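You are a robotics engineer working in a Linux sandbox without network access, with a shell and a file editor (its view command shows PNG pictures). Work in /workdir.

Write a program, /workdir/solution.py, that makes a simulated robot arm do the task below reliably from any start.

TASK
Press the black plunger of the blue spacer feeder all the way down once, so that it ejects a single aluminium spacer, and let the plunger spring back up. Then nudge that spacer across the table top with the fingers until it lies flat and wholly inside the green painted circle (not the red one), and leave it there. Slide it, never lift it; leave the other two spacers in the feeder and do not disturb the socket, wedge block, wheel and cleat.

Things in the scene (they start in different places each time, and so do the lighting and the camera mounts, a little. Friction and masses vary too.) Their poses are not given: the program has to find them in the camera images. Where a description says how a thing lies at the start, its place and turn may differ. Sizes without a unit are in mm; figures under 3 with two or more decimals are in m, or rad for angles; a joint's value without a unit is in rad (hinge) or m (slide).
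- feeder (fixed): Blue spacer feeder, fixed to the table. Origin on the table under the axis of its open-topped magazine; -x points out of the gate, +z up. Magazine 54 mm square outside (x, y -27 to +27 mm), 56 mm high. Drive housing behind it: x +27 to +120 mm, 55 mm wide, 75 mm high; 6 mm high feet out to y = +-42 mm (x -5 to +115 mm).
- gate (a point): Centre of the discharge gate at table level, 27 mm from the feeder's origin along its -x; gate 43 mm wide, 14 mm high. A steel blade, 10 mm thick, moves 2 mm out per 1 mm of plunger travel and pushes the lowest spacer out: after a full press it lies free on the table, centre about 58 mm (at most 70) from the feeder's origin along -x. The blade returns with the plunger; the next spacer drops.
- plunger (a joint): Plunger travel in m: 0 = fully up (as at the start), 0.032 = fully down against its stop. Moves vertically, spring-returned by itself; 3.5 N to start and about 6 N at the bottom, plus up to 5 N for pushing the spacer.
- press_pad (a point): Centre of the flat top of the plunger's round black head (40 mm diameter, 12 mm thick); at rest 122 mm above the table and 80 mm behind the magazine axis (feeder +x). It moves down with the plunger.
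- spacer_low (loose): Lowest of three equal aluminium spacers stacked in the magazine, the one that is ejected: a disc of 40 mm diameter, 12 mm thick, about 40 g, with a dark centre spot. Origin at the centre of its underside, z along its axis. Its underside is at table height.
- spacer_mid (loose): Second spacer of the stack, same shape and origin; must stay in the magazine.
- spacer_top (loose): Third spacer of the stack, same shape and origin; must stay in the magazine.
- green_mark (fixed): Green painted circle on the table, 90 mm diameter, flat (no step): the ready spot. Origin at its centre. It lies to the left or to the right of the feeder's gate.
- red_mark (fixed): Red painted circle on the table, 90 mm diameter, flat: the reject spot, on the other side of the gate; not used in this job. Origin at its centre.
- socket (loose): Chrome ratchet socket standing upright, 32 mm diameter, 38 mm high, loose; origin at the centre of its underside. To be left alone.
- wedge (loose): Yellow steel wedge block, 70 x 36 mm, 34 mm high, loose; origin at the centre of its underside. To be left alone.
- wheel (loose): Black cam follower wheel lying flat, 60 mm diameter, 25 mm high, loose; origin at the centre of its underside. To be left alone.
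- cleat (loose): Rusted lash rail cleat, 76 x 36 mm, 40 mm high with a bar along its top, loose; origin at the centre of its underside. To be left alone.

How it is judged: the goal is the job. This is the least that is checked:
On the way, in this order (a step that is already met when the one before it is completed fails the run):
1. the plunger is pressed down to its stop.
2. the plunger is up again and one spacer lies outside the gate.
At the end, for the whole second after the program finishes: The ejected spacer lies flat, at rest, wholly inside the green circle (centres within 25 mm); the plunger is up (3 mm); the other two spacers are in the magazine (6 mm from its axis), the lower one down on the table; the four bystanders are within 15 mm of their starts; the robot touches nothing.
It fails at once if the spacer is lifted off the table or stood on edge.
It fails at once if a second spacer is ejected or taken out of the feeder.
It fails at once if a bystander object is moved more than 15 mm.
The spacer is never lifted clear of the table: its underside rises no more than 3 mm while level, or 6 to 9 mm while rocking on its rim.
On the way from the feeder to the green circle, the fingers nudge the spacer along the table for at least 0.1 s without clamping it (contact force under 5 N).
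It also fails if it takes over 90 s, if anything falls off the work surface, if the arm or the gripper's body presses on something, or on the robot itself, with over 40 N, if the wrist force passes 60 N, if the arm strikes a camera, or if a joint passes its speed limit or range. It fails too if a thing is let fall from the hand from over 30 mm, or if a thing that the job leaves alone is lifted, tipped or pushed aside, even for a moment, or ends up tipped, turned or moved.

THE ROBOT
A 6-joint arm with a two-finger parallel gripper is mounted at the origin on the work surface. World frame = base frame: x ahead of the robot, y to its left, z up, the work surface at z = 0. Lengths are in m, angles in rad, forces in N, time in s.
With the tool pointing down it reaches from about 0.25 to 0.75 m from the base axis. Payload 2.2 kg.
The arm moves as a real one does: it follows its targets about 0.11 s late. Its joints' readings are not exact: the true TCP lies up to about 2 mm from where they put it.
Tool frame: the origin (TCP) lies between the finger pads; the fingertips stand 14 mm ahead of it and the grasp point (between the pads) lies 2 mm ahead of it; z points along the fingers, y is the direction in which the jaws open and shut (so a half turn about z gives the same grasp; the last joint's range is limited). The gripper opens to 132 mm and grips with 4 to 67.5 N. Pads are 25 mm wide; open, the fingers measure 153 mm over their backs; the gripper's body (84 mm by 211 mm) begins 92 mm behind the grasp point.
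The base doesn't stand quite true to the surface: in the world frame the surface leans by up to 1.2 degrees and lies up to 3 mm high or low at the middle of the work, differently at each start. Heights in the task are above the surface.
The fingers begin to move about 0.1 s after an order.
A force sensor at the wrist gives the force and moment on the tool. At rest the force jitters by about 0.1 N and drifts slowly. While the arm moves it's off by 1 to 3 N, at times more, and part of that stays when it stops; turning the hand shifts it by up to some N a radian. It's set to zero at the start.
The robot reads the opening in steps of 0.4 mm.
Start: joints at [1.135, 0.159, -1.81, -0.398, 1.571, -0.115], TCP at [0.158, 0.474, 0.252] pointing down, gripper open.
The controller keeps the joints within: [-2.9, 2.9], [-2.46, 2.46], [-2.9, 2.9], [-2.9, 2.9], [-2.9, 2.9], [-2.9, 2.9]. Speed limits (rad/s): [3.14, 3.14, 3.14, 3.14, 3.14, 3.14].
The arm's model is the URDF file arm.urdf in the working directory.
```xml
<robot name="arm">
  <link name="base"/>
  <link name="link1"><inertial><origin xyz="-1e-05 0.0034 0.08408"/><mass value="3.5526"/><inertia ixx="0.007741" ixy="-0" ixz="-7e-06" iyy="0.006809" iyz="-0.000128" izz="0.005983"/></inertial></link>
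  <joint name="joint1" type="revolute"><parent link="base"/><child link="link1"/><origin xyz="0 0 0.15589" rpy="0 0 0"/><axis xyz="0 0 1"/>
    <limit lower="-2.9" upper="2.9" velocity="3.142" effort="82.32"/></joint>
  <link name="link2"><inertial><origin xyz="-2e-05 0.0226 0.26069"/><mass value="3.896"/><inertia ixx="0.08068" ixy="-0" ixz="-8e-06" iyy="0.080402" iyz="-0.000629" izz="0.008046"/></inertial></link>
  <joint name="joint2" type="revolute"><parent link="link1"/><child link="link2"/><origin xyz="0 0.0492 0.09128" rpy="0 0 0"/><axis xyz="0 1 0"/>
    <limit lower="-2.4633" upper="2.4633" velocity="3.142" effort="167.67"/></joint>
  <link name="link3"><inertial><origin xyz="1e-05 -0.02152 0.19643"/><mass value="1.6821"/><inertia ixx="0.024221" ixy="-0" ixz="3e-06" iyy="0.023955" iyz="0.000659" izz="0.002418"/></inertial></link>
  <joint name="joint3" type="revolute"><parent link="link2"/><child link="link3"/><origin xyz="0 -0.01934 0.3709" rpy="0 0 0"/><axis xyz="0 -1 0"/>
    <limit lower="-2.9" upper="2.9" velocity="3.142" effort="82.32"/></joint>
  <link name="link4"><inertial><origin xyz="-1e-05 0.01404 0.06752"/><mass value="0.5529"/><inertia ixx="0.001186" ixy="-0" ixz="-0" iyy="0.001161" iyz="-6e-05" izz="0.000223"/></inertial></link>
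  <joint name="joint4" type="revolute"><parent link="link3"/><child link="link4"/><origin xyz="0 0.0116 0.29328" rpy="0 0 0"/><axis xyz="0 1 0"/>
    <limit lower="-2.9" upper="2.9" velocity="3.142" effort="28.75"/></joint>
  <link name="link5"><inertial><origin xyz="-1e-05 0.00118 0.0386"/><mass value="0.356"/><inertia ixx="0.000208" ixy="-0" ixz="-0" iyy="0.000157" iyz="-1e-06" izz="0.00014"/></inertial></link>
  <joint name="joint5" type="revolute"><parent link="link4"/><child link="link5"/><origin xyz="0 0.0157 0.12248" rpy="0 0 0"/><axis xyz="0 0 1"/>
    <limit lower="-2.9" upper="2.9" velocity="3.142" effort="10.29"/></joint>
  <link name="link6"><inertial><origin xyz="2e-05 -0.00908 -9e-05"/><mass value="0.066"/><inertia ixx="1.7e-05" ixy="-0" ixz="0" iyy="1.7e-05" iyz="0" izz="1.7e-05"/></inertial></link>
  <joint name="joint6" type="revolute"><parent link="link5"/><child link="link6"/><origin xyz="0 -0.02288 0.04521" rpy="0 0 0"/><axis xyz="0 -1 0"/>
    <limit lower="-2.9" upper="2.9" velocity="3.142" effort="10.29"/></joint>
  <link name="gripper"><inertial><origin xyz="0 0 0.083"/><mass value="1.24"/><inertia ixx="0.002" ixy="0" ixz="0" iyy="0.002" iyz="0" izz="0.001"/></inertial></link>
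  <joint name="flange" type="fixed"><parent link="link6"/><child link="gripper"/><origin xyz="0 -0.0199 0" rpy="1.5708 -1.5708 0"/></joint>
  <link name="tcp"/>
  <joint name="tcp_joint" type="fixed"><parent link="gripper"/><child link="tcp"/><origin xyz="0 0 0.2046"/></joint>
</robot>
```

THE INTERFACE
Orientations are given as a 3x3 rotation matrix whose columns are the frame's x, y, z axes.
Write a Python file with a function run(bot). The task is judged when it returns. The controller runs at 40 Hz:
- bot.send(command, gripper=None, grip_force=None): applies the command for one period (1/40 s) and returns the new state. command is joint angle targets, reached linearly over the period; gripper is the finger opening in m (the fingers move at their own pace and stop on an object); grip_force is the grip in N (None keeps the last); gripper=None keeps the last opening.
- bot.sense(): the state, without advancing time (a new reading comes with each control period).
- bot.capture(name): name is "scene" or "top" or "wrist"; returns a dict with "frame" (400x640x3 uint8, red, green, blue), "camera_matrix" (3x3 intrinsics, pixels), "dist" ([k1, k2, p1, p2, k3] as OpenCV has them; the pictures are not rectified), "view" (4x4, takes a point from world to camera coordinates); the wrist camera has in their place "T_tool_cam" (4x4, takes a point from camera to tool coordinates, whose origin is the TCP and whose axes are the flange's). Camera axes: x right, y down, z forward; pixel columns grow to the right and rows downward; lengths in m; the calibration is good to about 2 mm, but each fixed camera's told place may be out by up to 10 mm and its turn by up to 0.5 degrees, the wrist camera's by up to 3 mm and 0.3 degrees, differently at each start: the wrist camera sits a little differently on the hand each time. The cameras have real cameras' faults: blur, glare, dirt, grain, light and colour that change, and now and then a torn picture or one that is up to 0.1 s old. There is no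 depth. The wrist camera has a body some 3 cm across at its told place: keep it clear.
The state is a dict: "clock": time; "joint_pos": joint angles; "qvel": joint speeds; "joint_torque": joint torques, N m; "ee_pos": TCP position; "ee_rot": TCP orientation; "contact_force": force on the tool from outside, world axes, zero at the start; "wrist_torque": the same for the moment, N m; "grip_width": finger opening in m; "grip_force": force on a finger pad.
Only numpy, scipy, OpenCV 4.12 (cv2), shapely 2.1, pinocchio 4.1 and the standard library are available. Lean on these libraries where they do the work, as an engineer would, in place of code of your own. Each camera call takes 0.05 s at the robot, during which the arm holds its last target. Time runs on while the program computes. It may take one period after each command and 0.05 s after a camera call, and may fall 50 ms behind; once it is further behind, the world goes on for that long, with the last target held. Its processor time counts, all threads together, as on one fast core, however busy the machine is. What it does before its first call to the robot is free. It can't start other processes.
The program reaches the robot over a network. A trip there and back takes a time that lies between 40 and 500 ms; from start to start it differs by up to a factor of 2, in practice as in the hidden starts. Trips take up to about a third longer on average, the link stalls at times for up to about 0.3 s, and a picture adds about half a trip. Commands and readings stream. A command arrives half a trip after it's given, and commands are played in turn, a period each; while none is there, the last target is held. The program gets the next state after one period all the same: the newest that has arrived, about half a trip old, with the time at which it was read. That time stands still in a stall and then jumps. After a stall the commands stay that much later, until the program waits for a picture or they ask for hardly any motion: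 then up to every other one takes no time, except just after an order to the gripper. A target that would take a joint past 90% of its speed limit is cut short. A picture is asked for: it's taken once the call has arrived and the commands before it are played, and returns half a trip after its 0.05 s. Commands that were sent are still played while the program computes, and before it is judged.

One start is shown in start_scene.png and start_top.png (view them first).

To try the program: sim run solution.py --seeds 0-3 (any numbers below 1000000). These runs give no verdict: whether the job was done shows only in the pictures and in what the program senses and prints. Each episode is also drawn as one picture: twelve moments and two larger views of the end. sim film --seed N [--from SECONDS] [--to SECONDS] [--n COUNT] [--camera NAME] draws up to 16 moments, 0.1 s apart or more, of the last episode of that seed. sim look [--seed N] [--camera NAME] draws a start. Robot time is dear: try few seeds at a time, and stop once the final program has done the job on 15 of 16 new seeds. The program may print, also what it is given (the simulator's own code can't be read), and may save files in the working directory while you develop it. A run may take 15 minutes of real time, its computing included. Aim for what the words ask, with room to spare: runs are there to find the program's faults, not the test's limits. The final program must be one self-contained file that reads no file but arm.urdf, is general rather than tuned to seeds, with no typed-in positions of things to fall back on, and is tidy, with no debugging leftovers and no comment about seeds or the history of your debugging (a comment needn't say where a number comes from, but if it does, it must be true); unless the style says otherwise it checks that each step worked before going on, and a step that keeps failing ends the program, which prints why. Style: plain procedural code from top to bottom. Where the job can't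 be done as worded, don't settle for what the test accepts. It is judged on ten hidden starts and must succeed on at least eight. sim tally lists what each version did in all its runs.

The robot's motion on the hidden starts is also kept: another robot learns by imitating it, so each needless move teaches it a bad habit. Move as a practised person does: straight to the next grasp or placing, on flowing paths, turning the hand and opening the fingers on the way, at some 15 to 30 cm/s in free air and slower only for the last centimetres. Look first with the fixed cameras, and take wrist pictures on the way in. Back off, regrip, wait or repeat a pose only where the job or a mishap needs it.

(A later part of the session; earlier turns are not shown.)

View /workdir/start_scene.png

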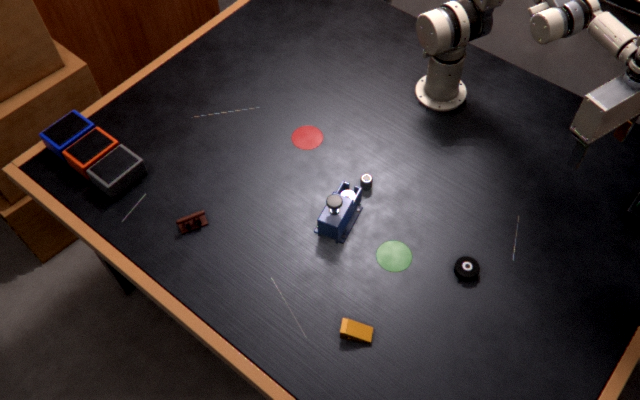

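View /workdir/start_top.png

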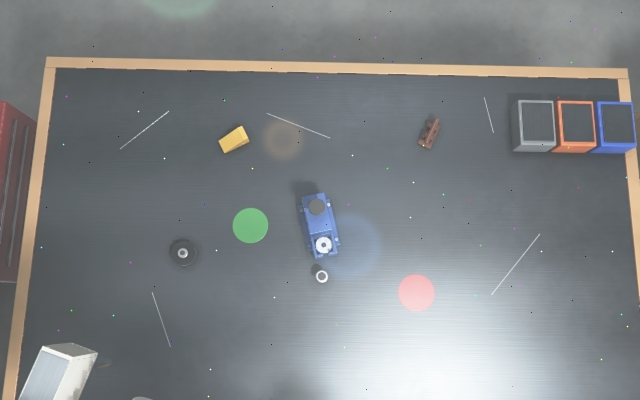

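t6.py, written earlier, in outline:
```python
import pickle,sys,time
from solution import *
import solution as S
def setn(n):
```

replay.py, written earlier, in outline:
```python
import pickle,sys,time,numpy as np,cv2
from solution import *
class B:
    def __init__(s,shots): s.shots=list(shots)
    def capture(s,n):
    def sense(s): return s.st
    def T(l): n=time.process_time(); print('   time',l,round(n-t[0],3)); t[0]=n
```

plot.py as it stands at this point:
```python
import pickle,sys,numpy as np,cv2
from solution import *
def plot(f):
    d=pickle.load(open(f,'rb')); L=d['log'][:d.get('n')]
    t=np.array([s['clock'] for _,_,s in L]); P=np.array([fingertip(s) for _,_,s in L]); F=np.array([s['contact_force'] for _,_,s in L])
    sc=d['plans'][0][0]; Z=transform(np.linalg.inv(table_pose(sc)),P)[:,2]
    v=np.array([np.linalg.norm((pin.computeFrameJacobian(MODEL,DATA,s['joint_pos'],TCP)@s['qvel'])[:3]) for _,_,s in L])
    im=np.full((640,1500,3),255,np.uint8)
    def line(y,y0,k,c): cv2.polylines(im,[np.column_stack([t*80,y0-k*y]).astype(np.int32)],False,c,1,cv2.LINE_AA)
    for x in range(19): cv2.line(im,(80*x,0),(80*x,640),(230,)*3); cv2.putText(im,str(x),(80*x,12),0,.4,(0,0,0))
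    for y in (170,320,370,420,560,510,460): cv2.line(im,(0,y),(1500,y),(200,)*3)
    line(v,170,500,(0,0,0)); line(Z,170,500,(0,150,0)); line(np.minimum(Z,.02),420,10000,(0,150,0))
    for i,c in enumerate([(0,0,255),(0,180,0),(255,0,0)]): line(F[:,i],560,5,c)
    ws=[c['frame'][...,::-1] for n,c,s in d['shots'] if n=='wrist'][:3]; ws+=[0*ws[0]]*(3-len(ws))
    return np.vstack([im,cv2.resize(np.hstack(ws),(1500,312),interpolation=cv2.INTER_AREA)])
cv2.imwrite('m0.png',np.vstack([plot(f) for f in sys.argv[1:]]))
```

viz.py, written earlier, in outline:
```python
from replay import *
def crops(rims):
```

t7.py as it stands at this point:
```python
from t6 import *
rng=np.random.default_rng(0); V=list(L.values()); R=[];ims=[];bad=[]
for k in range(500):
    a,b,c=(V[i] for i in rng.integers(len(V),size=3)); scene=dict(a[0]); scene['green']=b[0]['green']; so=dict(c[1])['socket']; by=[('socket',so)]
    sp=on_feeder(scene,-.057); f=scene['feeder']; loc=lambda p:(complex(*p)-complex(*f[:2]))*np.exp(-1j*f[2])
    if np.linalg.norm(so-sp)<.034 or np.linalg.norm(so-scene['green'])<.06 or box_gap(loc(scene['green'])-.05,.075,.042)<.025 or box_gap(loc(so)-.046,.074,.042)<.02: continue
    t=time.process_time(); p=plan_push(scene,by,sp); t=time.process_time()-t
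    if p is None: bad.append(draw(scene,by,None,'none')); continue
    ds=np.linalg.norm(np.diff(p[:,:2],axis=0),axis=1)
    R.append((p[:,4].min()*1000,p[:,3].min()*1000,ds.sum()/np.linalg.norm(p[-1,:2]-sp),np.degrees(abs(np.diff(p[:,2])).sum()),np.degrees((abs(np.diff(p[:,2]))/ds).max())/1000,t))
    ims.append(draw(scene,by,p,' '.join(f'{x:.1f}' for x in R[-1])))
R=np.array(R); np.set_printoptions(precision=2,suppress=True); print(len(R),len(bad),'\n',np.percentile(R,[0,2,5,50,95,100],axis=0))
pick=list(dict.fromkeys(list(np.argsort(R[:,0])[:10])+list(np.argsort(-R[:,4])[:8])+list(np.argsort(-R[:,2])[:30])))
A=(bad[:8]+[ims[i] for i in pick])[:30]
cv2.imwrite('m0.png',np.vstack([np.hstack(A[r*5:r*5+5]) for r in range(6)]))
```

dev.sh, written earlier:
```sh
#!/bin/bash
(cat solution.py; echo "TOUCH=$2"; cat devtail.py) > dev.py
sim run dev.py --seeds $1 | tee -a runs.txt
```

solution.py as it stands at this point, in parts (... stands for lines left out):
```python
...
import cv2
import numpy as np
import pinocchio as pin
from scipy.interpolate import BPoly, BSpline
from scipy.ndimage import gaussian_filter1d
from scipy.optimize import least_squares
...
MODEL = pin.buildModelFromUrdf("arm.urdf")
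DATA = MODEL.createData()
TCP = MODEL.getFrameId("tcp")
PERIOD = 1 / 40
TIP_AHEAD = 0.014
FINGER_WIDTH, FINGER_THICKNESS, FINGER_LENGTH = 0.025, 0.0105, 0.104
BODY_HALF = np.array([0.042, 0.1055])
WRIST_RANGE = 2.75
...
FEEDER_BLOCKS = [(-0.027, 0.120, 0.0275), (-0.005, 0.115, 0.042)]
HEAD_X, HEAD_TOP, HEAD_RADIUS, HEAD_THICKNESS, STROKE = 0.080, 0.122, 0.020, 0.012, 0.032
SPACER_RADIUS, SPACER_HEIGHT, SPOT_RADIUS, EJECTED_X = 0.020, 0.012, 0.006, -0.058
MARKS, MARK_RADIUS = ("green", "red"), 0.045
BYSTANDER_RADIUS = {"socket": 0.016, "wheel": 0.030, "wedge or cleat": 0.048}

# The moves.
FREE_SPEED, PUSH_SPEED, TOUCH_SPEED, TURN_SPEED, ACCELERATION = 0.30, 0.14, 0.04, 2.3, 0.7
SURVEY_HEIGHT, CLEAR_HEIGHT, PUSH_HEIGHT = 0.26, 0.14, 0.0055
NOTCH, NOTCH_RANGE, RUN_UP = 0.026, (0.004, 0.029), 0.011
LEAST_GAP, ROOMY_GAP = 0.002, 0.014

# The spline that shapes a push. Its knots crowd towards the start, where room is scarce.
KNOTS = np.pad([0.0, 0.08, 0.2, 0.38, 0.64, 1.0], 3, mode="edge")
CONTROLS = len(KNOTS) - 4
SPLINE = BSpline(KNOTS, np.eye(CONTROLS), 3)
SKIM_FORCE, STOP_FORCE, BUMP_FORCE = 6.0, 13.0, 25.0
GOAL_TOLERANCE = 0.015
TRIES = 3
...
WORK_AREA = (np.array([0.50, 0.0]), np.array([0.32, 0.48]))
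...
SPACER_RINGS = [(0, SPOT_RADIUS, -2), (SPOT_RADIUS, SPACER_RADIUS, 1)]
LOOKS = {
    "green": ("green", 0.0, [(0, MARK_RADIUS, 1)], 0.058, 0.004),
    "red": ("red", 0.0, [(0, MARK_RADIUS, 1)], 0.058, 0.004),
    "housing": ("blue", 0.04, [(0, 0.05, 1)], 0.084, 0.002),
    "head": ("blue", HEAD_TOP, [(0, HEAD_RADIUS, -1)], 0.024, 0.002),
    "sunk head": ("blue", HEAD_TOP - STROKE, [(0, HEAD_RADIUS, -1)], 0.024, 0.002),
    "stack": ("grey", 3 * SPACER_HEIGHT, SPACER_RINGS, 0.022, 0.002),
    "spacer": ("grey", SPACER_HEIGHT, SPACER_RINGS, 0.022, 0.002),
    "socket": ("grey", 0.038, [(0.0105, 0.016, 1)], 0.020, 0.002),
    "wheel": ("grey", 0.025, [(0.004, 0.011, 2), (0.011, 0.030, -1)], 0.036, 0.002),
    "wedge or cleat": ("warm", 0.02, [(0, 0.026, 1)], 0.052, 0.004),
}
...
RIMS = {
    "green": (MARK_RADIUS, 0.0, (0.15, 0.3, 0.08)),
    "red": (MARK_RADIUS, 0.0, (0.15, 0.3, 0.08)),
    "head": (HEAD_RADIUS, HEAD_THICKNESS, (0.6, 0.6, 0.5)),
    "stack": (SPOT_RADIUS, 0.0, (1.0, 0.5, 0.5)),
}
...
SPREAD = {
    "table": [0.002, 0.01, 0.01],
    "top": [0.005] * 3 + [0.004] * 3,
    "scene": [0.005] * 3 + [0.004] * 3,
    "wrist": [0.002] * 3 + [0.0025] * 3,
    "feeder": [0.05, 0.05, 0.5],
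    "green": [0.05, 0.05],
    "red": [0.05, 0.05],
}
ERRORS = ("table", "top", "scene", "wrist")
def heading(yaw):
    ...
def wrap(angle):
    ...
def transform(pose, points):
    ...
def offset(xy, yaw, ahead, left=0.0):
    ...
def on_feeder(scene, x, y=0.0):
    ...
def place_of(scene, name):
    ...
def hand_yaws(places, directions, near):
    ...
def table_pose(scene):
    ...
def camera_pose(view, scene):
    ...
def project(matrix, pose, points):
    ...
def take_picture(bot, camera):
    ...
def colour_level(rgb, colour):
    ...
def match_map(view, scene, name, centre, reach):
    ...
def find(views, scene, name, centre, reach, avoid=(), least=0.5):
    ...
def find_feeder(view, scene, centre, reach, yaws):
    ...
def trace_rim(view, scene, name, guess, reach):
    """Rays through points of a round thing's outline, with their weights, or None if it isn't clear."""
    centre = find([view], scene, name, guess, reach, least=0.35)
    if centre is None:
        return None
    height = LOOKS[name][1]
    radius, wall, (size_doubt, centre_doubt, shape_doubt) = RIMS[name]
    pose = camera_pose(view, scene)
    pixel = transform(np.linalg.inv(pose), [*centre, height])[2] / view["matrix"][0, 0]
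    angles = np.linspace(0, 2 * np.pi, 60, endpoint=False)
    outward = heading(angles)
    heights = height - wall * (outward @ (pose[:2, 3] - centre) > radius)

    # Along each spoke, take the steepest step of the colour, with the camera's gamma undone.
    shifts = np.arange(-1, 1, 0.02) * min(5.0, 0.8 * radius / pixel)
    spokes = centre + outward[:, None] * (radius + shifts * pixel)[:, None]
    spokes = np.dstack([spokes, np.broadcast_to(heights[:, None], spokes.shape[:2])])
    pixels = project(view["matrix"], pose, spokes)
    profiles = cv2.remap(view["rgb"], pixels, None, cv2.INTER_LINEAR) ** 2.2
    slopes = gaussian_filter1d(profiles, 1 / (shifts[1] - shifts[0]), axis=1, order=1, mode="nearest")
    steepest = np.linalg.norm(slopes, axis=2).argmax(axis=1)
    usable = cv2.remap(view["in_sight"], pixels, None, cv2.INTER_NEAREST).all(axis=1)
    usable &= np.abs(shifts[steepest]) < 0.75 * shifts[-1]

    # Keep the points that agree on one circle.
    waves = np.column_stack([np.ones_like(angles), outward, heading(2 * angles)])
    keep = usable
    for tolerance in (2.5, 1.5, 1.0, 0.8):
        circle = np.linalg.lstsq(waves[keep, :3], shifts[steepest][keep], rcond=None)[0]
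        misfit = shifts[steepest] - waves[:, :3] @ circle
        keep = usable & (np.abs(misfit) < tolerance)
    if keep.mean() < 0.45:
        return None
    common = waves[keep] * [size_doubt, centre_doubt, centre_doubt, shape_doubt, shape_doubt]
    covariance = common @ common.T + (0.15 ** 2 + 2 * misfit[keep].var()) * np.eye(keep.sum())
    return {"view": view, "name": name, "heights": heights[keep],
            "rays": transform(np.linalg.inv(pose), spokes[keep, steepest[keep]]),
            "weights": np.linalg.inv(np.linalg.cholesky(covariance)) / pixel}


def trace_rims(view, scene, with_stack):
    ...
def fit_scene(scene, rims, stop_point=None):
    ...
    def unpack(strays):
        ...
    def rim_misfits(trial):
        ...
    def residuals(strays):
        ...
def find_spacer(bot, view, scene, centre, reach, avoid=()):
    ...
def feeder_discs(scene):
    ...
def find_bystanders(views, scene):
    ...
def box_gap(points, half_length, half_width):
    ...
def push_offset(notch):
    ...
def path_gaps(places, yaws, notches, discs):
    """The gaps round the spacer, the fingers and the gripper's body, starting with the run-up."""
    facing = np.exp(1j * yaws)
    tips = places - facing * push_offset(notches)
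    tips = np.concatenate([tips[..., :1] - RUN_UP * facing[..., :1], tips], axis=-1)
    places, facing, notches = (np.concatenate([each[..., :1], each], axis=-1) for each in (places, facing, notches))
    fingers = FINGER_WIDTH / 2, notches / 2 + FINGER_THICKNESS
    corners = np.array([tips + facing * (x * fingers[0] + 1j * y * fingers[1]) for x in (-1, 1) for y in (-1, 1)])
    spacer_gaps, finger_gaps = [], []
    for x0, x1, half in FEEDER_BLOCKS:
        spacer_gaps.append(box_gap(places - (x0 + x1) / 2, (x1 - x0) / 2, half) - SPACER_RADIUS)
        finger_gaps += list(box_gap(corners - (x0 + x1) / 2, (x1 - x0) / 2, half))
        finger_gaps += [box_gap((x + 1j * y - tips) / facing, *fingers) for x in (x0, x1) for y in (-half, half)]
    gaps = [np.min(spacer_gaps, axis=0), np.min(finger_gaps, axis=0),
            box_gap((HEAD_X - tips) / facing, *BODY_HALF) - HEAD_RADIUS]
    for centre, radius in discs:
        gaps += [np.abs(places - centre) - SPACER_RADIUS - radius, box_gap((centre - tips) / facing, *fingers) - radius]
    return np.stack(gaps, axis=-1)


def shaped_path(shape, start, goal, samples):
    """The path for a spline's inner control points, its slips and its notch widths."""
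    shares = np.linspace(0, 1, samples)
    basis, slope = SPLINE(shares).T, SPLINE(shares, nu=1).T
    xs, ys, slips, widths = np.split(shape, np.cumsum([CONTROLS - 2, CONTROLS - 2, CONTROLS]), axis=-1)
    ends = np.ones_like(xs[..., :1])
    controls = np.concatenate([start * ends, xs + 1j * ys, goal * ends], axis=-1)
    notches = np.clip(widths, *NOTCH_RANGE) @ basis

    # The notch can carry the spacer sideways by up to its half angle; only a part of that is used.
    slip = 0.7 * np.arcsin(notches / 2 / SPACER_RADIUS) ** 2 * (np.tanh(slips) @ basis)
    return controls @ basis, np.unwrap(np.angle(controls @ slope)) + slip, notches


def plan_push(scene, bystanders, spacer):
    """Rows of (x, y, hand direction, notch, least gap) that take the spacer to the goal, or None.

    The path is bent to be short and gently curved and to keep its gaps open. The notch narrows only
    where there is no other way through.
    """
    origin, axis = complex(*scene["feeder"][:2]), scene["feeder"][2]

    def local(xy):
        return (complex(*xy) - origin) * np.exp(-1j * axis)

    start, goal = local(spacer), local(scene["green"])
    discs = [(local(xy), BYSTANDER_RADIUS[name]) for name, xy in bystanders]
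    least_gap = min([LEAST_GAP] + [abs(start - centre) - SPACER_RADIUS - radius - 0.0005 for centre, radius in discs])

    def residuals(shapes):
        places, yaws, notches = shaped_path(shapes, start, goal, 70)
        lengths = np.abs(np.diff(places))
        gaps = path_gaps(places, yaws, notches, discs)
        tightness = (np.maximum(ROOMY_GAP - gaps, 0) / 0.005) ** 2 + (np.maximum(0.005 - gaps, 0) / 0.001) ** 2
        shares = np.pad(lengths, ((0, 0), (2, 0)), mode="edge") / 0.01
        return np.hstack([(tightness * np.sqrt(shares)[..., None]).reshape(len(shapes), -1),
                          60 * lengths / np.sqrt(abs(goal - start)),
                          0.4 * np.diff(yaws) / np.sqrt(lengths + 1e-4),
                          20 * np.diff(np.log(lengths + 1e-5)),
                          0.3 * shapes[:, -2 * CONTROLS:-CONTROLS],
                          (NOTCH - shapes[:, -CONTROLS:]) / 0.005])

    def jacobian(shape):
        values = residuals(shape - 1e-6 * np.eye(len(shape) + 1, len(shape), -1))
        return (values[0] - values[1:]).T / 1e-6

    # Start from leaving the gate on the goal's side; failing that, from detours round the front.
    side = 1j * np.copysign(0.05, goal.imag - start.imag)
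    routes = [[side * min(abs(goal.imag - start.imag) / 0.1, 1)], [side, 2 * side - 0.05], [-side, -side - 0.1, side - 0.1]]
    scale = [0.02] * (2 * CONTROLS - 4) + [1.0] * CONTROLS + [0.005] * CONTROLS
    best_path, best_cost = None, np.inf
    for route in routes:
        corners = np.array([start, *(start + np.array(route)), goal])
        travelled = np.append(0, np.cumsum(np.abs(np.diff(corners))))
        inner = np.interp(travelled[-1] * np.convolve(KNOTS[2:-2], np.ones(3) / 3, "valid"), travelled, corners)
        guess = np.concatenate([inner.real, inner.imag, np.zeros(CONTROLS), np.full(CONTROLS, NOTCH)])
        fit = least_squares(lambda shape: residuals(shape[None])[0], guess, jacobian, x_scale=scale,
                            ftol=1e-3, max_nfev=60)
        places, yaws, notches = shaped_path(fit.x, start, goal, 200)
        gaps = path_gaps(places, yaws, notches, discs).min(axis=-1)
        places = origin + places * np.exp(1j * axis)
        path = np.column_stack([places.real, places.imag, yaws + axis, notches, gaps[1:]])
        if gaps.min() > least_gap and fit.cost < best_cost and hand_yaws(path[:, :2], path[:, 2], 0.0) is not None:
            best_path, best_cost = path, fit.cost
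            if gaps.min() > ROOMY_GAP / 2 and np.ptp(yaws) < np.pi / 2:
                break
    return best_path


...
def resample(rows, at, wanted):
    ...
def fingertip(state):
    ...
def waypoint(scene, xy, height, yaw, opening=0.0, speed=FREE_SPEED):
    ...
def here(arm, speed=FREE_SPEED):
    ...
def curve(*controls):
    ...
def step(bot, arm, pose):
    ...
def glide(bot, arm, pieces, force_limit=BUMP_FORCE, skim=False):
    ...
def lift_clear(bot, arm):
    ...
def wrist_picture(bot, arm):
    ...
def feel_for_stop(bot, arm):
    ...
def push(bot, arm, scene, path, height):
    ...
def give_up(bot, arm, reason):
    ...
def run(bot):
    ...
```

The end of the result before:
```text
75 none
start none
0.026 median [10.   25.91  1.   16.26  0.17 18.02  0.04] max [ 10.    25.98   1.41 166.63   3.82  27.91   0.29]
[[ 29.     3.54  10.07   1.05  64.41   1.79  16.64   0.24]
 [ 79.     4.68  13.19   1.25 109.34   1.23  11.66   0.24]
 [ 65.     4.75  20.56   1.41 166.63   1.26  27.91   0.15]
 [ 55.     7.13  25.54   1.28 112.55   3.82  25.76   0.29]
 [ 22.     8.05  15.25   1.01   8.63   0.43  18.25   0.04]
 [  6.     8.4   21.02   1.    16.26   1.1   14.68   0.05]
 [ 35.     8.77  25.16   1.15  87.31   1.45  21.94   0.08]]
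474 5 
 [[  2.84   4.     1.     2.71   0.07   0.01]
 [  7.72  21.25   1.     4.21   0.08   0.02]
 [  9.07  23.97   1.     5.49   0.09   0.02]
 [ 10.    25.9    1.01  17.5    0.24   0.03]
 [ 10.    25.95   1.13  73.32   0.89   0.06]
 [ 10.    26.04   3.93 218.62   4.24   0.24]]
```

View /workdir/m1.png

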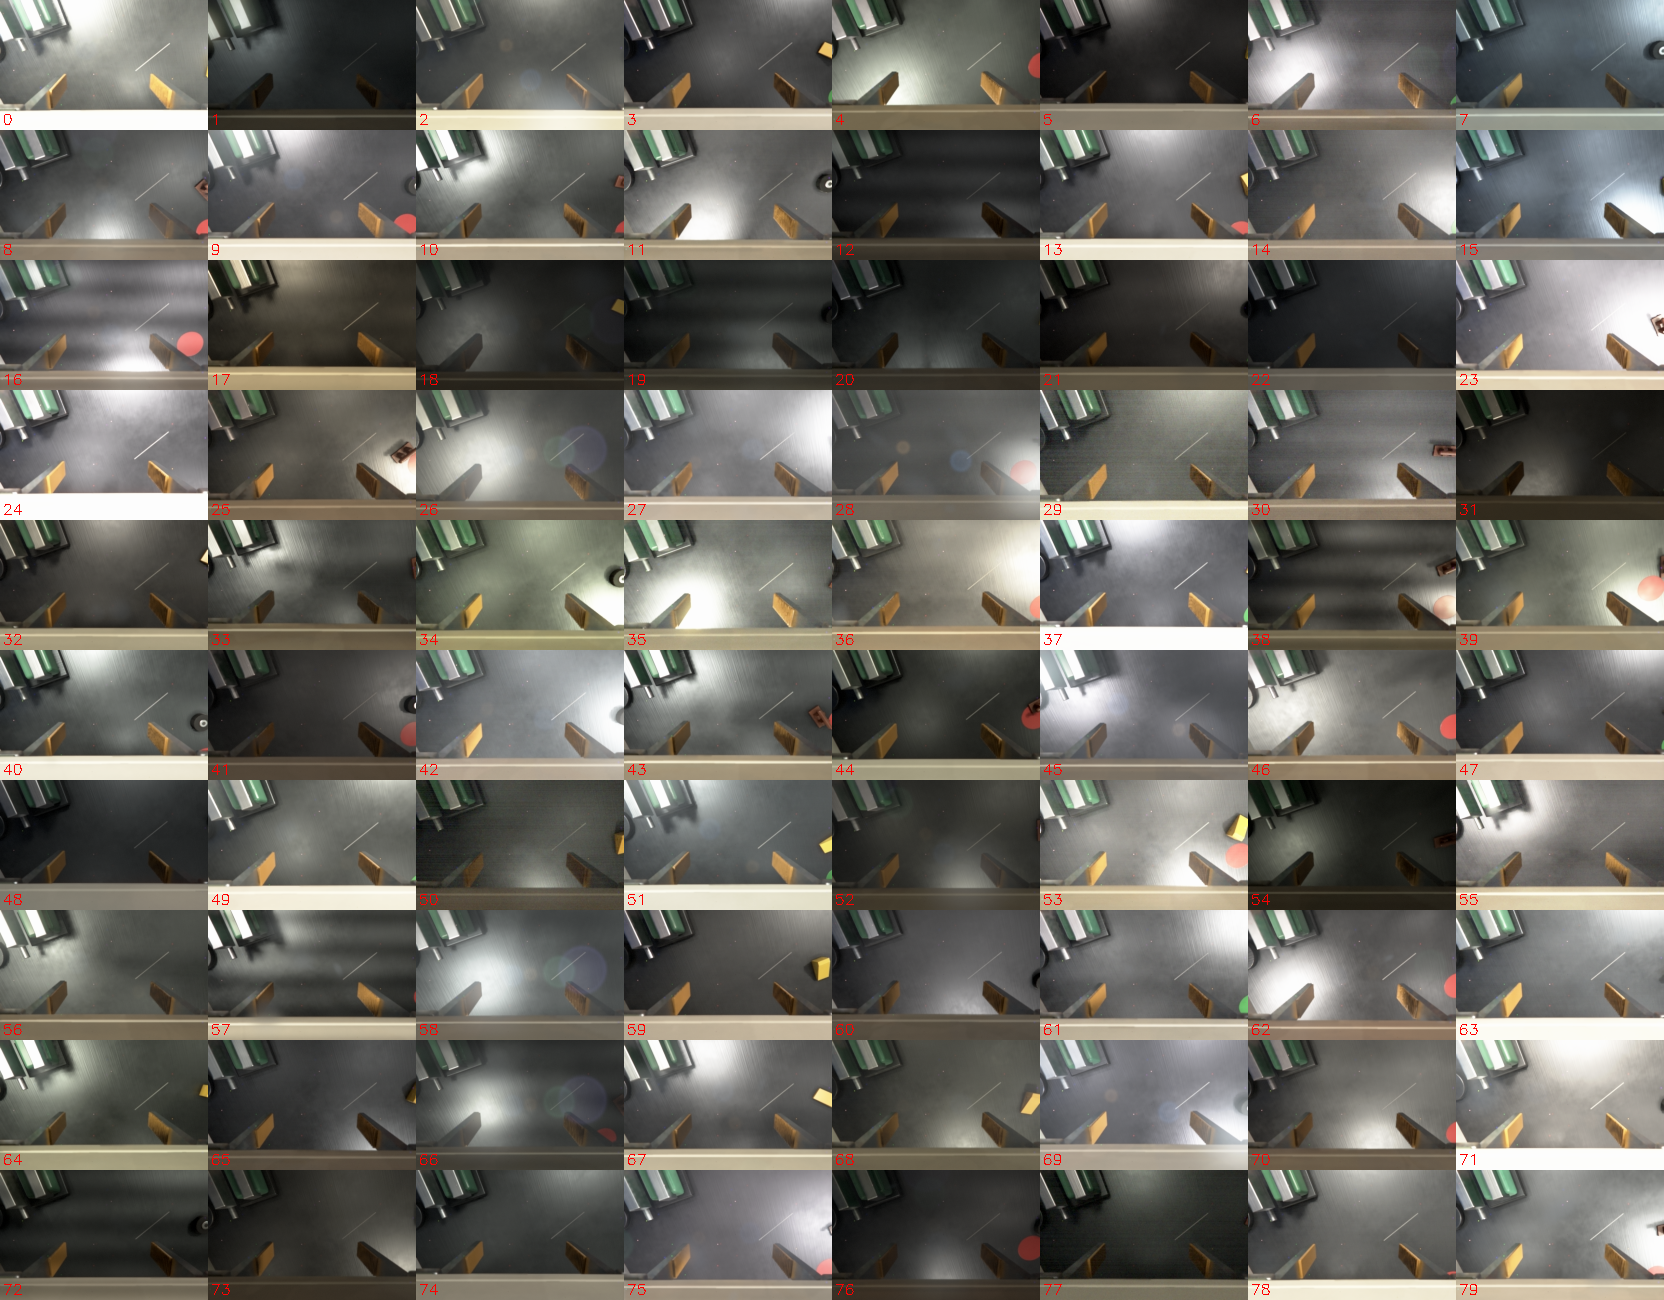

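```bash
cd /workdir; for s in 11 18 28 79; do ./dev.sh $s 1; done
```

```text
seed 11: ran (21.04 s, 0.39 s of it while the program computed)
  peaks (forces smoothed over 0.04 s; joint_speed as a share of its limit): {'wrist_N': 30.73, 'joint_speed': 0.54}
  printed:
    fit 9 -> t:g42 t:r60 t:s60 t:h45 s:r54 s:h55 w:r60 w:s60 w:h35 table [-0.0009 -0.0093 -0.0028] wrist [-0.      0.0006 -0.0019 -0.0016  0.0001 -0.0016]
    fit 10 -> t:g42 t:r60 t:s60 t:h45 s:r54 s:h55 w:r60 w:s60 w:h35 w:h31 table [-0.0019 -0.0057 -0.0017] wrist [-0.0009 -0.0018 -0.0028 -0.0005 -0.0005 -0.002 ]
    plan gap 0.0004 notch 0.0041 turn 2.19 spacer-nominal [0.0011 0.0016] ['wheel', 'socket', 'wedge or cleat', 'wedge or cleat']
    Done: the spacer lies 5.2 mm from the centre of the green circle.
    clock 16.025
    touch err mm -0.27
    data/r_1799215530.890.pkl
seed 11 drawn, picture: /workdir/pics/film_5_11.png
1 run
seed 18: ran (18.98 s, 0.37 s of it while the program computed)
  peaks (forces smoothed over 0.04 s; joint_speed as a share of its limit): {'wrist_N': 21.7, 'joint_speed': 0.61}
  printed:
    fit 11 -> t:g60 t:r60 t:s60 t:h32 s:g60 s:r60 s:h54 w:g59 w:r60 w:s60 w:h48 table [ 0.0015 -0.0011 -0.0183] wrist [-0.0008 -0.0009  0.003  -0.0001 -0.0002 -0.0001]
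    fit 12 -> t:g60 t:r60 t:s60 t:h32 s:g60 s:r60 s:h54 w:g59 w:r60 w:s60 w:h48 w:h40 table [ 0.001  -0.0011 -0.0163] wrist [ 0.0003 -0.0029  0.0021  0.0007  0.0007 -0.0002]
    plan gap 0.0116 notch 0.0258 turn 0.2 spacer-nominal [-0.0005  0.0006] ['wheel', 'socket', 'wedge or cleat', 'wedge or cleat']
    Done: the spacer lies 0.7 mm from the centre of the green circle.
    clock 14.2583
    touch err mm 1.19
    data/r_1799215547.220.pkl
seed 18 drawn, picture: /workdir/pics/film_6_18.png
1 run
seed 28: ran (20.66 s, 0.3 s of it while the program computed)
  peaks (forces smoothed over 0.04 s; joint_speed as a share of its limit): {'wrist_N': 26.88, 'joint_speed': 0.68}
  printed:
    fit 12 -> t:g60 t:r60 t:s60 t:h41 s:g60 s:r60 s:s60 s:h59 w:g45 w:r60 w:s60 w:h42 table [ 0.0001 -0.0002 -0.0052] wrist [-0.0012  0.0003  0.0008 -0.001  -0.0008 -0.0021]
    fit 14 -> t:g60 t:r60 t:s60 t:h41 s:g60 s:r60 s:s60 s:h59 w:g45 w:r60 w:s60 w:h42 w:r49 w:h28 table [ 0.0034  0.0003 -0.0066] wrist [ 0.0016  0.0014 -0.0013 -0.0019 -0.0005 -0.0022]
    plan gap 0.0102 notch 0.0259 turn 0.23 spacer-nominal [ 0.0007 -0.0005] ['wheel', 'socket', 'wedge or cleat', 'wedge or cleat']
    Done: the spacer lies 0.6 mm from the centre of the green circle.
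    clock 15.1833
    touch err mm -0.91
    data/r_1799215566.859.pkl
seed 28 drawn, picture: /workdir/pics/film_7_28.png
1 run
seed 79: ran (20.38 s, 0.45 s of it while the program computed)
  peaks (forces smoothed over 0.04 s; joint_speed as a share of its limit): {'wrist_N': 24.55, 'joint_speed': 0.52}
  printed:
    fit 12 -> t:g58 t:r60 t:s60 t:h50 s:g44 s:r60 s:s60 s:h48 w:g57 w:r60 w:s60 w:h40 table [-0.0014 -0.0066  0.0021] wrist [-0.0007 -0.0005 -0.0007  0.0001  0.0001  0.    ]
    fit 14 -> t:g58 t:r60 t:s60 t:h50 s:g44 s:r60 s:s60 s:h48 w:g57 w:r60 w:s60 w:h40 w:g34 w:h30 table [-0.0001 -0.011  -0.0023] wrist [ 0.0005 -0.0021 -0.0016  0.0016  0.0026  0.0003]
    plan gap 0.0014 notch 0.0099 turn 2.01 spacer-nominal [ 0.0005 -0.0004] ['wheel', 'socket', 'wedge or cleat', 'wedge or cleat']
    Done: the spacer lies 3.9 mm from the centre of the green circle.
    clock 15.075
    touch err mm -0.44
    data/r_1799215583.444.pkl
seed 79 drawn, picture: /workdir/pics/film_8_79.png
1 run
```

```bash
cd /workdir; cat > after.py <<'E'
# where did the socket end up, and what was planned
import pickle,sys
from t6 import *
from replay import B
ims=[]
for f in sys.argv[1:]:
    d=pickle.load(open(f,'rb')); sc,by,sp,p=d['plans'][0]; fd=sc['feeder']; loc=lambda q:np.round(1000*(complex(*q)-complex(*fd[:2]))*np.exp(-1j*fd[2]),1)
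    o=[]
    for sh in d['shots']:
        v=take_picture(B([sh]),sh[0]); q=find([v],sc,'socket',dict(by)['socket'],.02,least=.45); o.append((sh[0],None if q is None else complex(loc(q))))
    print(f,'spacer',loc(sp),'green',loc(sc['green']),'socket',loc(dict(by)['socket']),o)
    ims.append(draw(sc,by,p,''))
cv2.imwrite('m1.png',np.hstack(ims))
E
python3 after.py data/r_1799215530.890.pkl data/r_1799215583.444.pkl; python3 plot.py data/r_1799215530.890.pkl data/r_1799215583.444.pkl; sim film --seed 11 --from 9.5 --to 15 --n 12 --camera wrist
```

View /workdir/m0.png

View /workdir/m1.png

```text
data/r_1799215530.890.pkl spacer (-57.3+1.8j) green (72.4-72.2j) socket (-93.7+2j) [('top', None), ('scene', (-93.8+0j)), ('wrist', (-93.7+0.2j)), ('wrist', (-94.1+2.1j)), ('wrist', None)]
data/r_1799215583.444.pkl spacer (-57.4-0.3j) green (57.6-95.6j) socket (-94.8+1.8j) [('top', (-95.3+2j)), ('scene', (-93.7+3.7j)), ('wrist', (-94.9+2.2j)), ('wrist', (-94.7+2.1j)), ('wrist', None)]
picture: /workdir/pics/part_0_11.png
```

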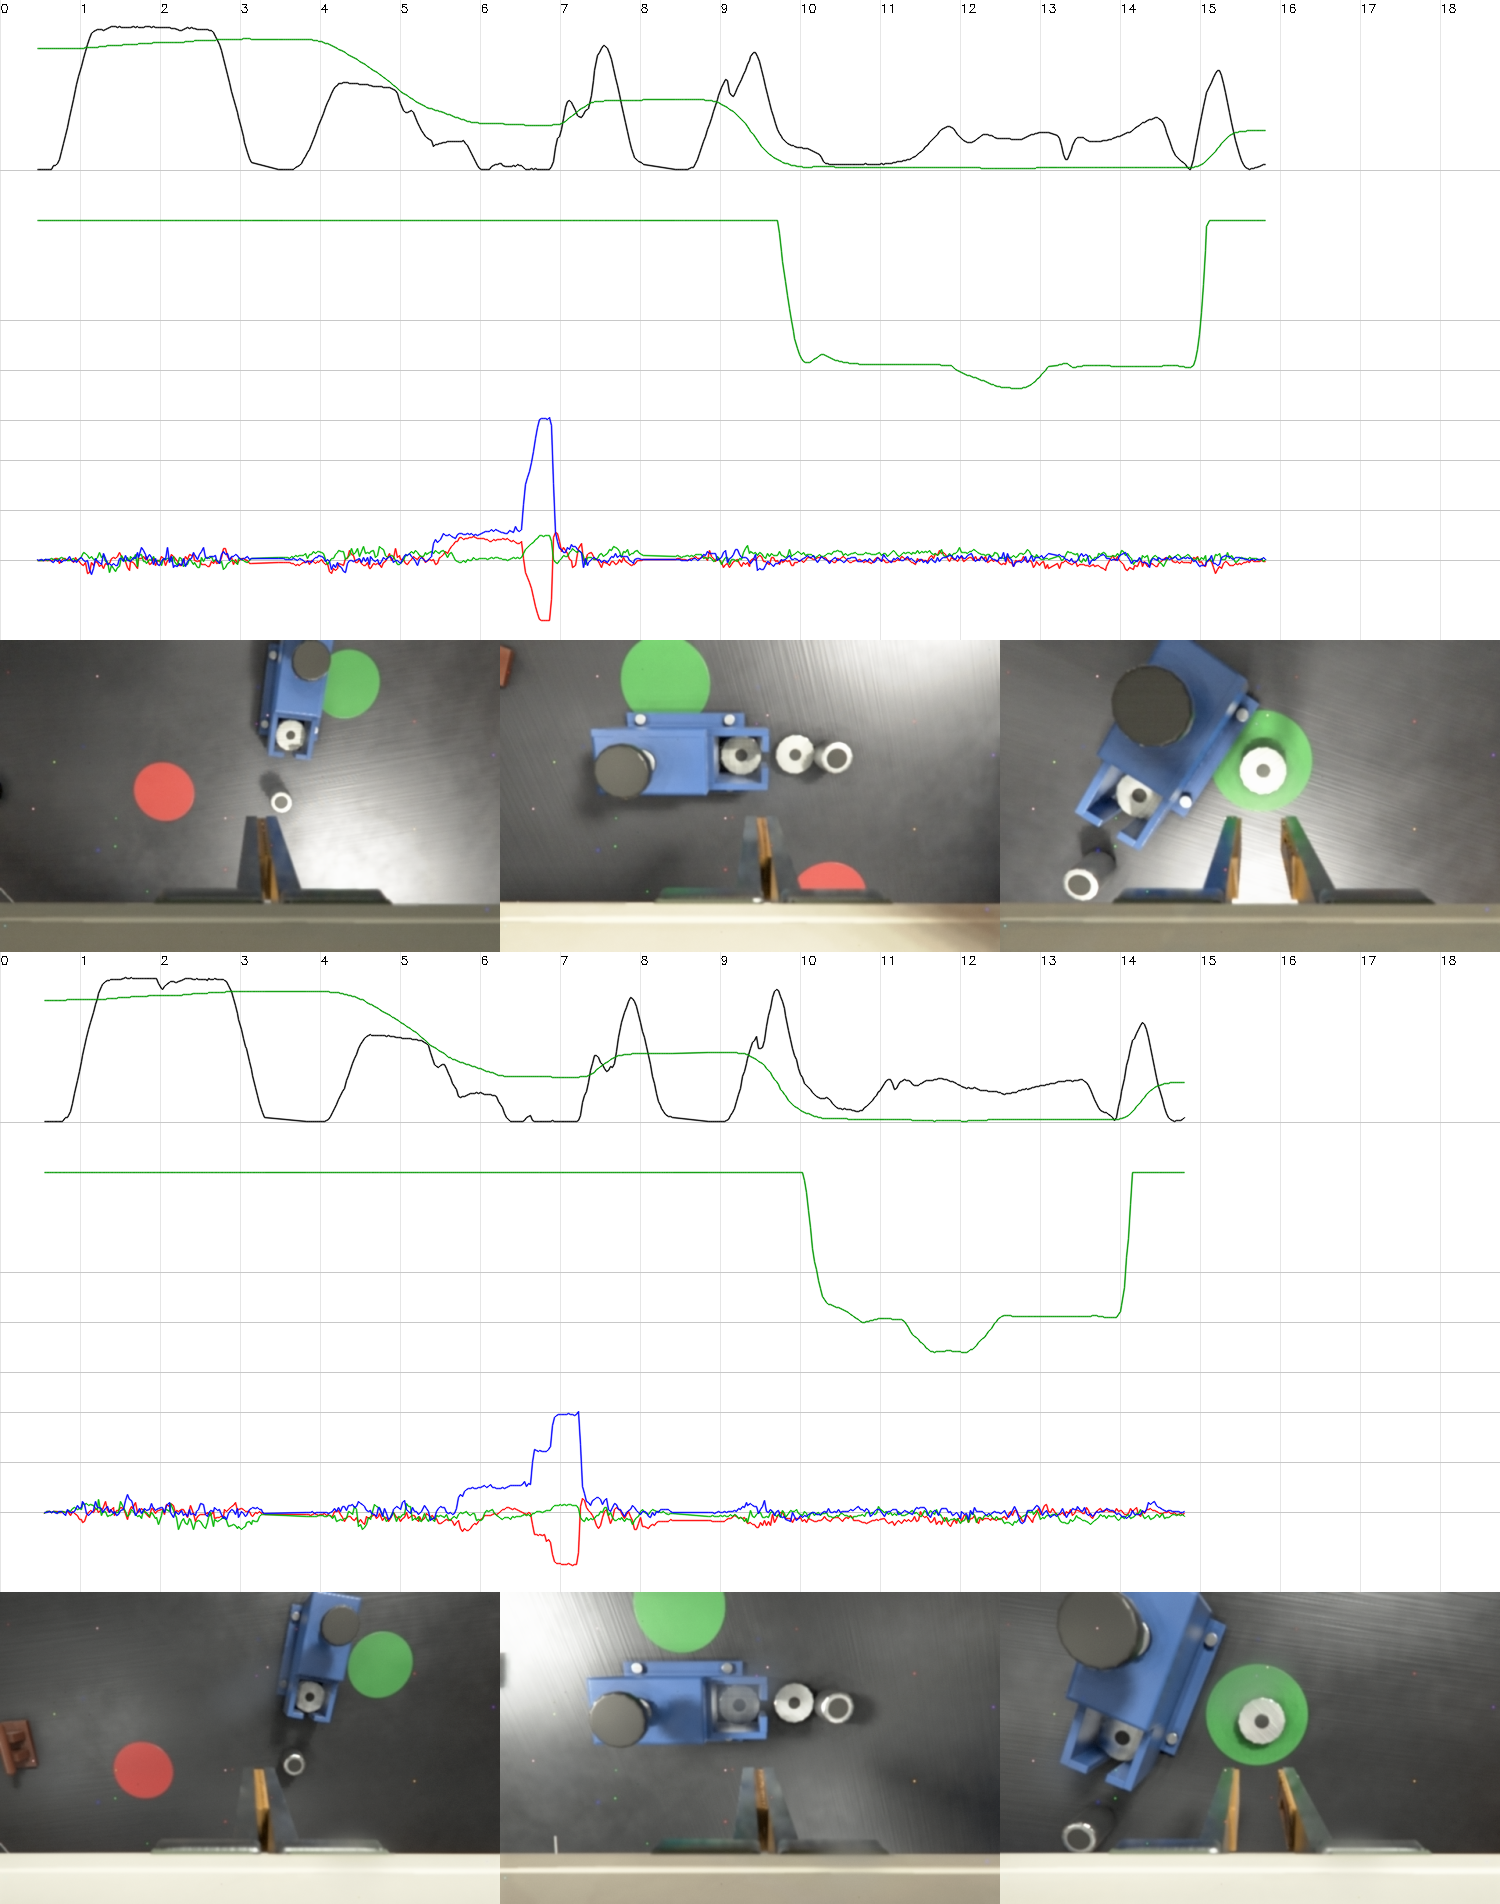

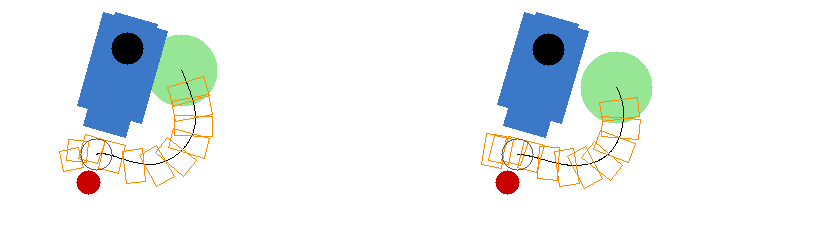

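```bash
cd /workdir; python3 - <<'E'
s=open('solution.py').read()
def rep(a,b):
    global s
    assert s.count(a)==1,a
    s=s.replace(a,b)
a=s.index("    # Along each spoke, take the steepest"); b=s.index("    # Keep the points that agree")
s=s[:a]+'''    # The steepness of the colour along each spoke, with the camera's gamma undone.
    window = min(3.0, 0.6 * radius / pixel)
    shifts = np.arange(-3.5 * window, 3.5 * window, 0.1)
    spokes = centre + outward[:, None] * (radius + shifts * pixel)[:, None]
    spokes = np.dstack([spokes, np.broadcast_to(heights[:, None], spokes.shape[:2])])
    pixels = project(view["matrix"], pose, spokes)
    profiles = cv2.remap(view["rgb"], pixels, None, cv2.INTER_LINEAR) ** 2.2
    steepness = np.linalg.norm(gaussian_filter1d(profiles, 10, axis=1, order=1, mode="nearest"), axis=2)

    # Centre the circle where it crosses the most steps, and take each spoke's steepest step near it.
    nudges = np.mgrid[-1:1:17j, -1:1:17j].reshape(2, -1).T * min(1.7 * window, 0.25 * radius / pixel)
    crossings = np.searchsorted(shifts, nudges @ outward.T)
    support = np.sqrt(steepness[np.arange(len(angles)), crossings]).sum(axis=1)
    away = np.abs(shifts - shifts[crossings[support.argmax()], None])
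    steepest = (steepness * (away < window)).argmax(axis=1)
    usable = (cv2.remap(view["in_sight"], pixels, None, cv2.INTER_NEAREST) | (away > window)).all(axis=1)
    usable &= away[np.arange(len(angles)), steepest] < 0.8 * window

'''+s[b:]
rep("(2.5, 1.5, 1.0, 0.8)","(1.5, 1.0, 0.8)")

# planner: the spacer's gaps need only open gradually from what they are at the start
a=s.index("    gaps = [np.min(spacer_gaps, axis=0), np.min"); b=s.index("def shaped_path")
s=s[:a]+'''    spacer_gaps = [np.min(spacer_gaps, axis=0)] + [np.abs(places - at) - SPACER_RADIUS - size for at, size in discs]
    hand_gaps = [np.min(finger_gaps, axis=0), box_gap((HEAD_X - tips) / facing, *BODY_HALF) - HEAD_RADIUS]
    hand_gaps += [box_gap((at - tips) / facing, *fingers) - size for at, size in discs]
    return np.stack(spacer_gaps, axis=-1), np.stack(hand_gaps, axis=-1)


'''+s[b:]
rep('"""The gaps round the spacer, the fingers and the gripper\'s body, starting with the run-up."""','"""The gaps round the spacer, and those round the hand, along a path that starts with the run-up."""')
a=s.index("        gaps = path_gaps(places, yaws, notches, discs)\n"); b=s.index("                          60 * lengths")
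s=s[:a]+'''        steps = np.pad(lengths, ((0, 0), (2, 0)), mode="edge")[..., None]
        spacer_gaps, hand_gaps = path_gaps(places, yaws, notches, discs)

        # The spacer's own gaps can only open gradually from what they are at the start.
        first = spacer_gaps[:, :1]
        roomy = np.minimum(first + 0.1 * np.cumsum(steps, axis=1), ROOMY_GAP)
        tight = np.concatenate([tightness(spacer_gaps, roomy, np.minimum(first, SAFE_GAP)),
                                tightness(hand_gaps, ROOMY_GAP, SAFE_GAP)], axis=-1)
        return np.hstack([(tight * np.sqrt(steps / 0.01)).reshape(len(shapes), -1),
'''+s[b:]
rep('''def plan_push(''','''def tightness(gaps, roomy, safe):
    return (np.maximum(roomy - gaps, 0) / 0.005) ** 2 + np.maximum(safe - gaps, 0) / 0.0004


def plan_push(''')
rep('''    least_gap = min([LEAST_GAP] + [abs(start - centre) - SPACER_RADIUS - radius - 0.0005 for centre, radius in discs])
''','')
rep('''        gaps = path_gaps(places, yaws, notches, discs).min(axis=-1)
''','''        spacer_gaps, hand_gaps = path_gaps(places, yaws, notches, discs)
        clear = hand_gaps.min() > LEAST_GAP and (spacer_gaps > np.minimum(spacer_gaps[0] - 0.001, LEAST_GAP)).all()
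        gaps = np.hstack([spacer_gaps, hand_gaps]).min(axis=1)
''')
rep("if gaps.min() > least_gap and fit.cost","if clear and fit.cost")
rep("LEAST_GAP, ROOMY_GAP = 0.002, 0.014","LEAST_GAP, SAFE_GAP, ROOMY_GAP = 0.002, 0.005, 0.014")
open('solution.py','w').write(s)
E
cat > t8.py <<'E'
from viz import *
import glob
A=[]
for f in sorted(glob.glob('data/r_*')):
    d=pickle.load(open(f,'rb')); sc=d['plans'][0][0]; vs=[take_picture(B([sh]),sh[0]) for sh in d['shots']]; w=[v for v in vs if v['camera']=='wrist']
    rims=[r for v in vs[:2]+w[:1] for r in trace_rims(v,sc,True)]+trace_rims(w[1],sc,False)
    print(f,' '.join(x['view']['camera'][0]+':'+x['name'][0]+str(len(x['rays'])) for x in rims))
    print('    ',*[(r['name'][0],harm(r,sc)[0][:3]) for r in rims if r['view']['camera']=='wrist'])
    A+=[r for r in rims if r['view']['camera']=='wrist' and r['name']=='head']
cv2.imwrite('m0.png',crops(A[:12]))
E
python3 t8.py; OMP_NUM_THREADS=1 python3 t7.py; cp m0.png m1.png;  OMP_NUM_THREADS=1 python3 t6.py .026; python3 t8.py >/dev/null
```

View /workdir/m0.png

```text
data/r_1799214757.681.pkl t:g60 t:r60 t:s60 t:h46 s:g60 s:r60 s:s60 s:h45 w:g52 w:r50 w:s60 w:h47 w:h30
     ('g', array([-0.07, -0.01,  0.  ])) ('r', array([ 0.46,  0.02, -0.1 ])) ('s', array([ 0.22, -0.39, -0.03])) ('h', array([-0.39,  0.1 ,  0.08])) ('h', array([-0.43, -0.08, -0.02]))
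data/r_1799214759.782.pkl t:g60 t:r47 t:s60 t:h50 s:g60 s:r49 s:s60 s:h45 w:g60 w:s60 w:h51 w:h27
     ('g', array([-0.14,  0.05, -0.11])) ('s', array([-0.43, -0.28,  0.02])) ('h', array([-0.16,  0.04,  0.07])) ('h', array([ 0.11, -0.42,  0.62]))
data/r_1799215530.890.pkl t:g45 t:r60 t:s60 t:h51 s:r55 s:h55 w:g45 w:r60 w:s60 w:h35 w:h32
     ('g', array([ 0.02,  1.99, -1.43])) ('r', array([-0.16,  0.11,  0.13])) ('s', array([ 0.03, -0.14, -0.11])) ('h', array([-0.45, -0.21, -0.2 ])) ('h', array([-0.7 ,  1.97,  0.99]))
data/r_1799215547.220.pkl t:g60 t:r60 t:s57 s:g60 s:r60 s:s60 s:h58 w:g60 w:r60 w:s60 w:h46 w:h28
     ('g', array([-0.05,  0.07,  0.23])) ('r', array([-0.17,  0.01, -0.29])) ('s', array([ 0.29, -0.11,  0.05])) ('h', array([-0.49, -0.11,  0.17])) ('h', array([-0.47,  0.78, -0.49]))
data/r_1799215566.859.pkl t:g60 t:r60 t:s60 t:h42 s:g60 s:r60 s:s60 s:h58 w:g46 w:r60 w:s60 w:h39 w:r50 w:h34
     ('g', array([ 0.06, -0.05,  0.02])) ('r', array([-0.18,  0.08,  0.1 ])) ('s', array([ 0.39,  0.37, -0.08])) ('h', array([-0.45, -0.32, -0.13])) ('r', array([ 0.01, -0.04,  0.  ])) ('h', array([-0.22,  0.09, -0.36]))
data/r_1799215583.444.pkl t:g60 t:r60 t:s60 t:h51 s:g48 s:r60 s:s60 s:h49 w:g56 w:r60 w:s60 w:h39 w:g34 w:h32
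     ('g', array([-0.04, -0.18,  0.06])) ('r', array([-0.29, -0.07,  0.09])) ('s', array([ 0.26,  0.24, -0.13])) ('h', array([-0.65,  0.12, -0.17])) ('g', array([ 0.14,  0.17, -0.01])) ('h', array([-0.34, -0.33,  0.15]))
475 4 
 [[  2.03   4.     1.     2.96   0.06   0.01]
 [  7.57  21.18   1.     4.6    0.07   0.02]
 [  9.12  23.74   1.     5.68   0.08   0.02]
 [ 10.    25.89   1.01  17.75   0.24   0.03]
 [ 10.    25.94   1.13  73.24   0.91   0.07]
 [ 10.    26.04   3.95 219.45   4.24   0.27]]
75 none
start none
0.026 median [10.   25.9   1.   17.56  0.18 17.49  0.03] max [ 10.    25.95   1.29 113.63   3.85  26.22   0.27]
[[ 29.     3.16   7.71   1.06  52.56   1.08  12.99   0.15]
 [ 79.     4.68  13.16   1.26 108.93   1.27  11.33   0.23]
 [ 65.     6.98  25.95   1.25 107.66   1.15  26.22   0.21]
 [ 55.     7.18  25.19   1.29 113.63   3.85  25.66   0.27]
 [ 22.     7.86  15.26   1.01   7.08   0.3   16.76   0.04]
 [  6.     8.38  20.98   1.    17.02   1.18  14.4    0.04]
 [ 35.     8.81  25.14   1.15  87.46   1.45  22.01   0.05]]
```

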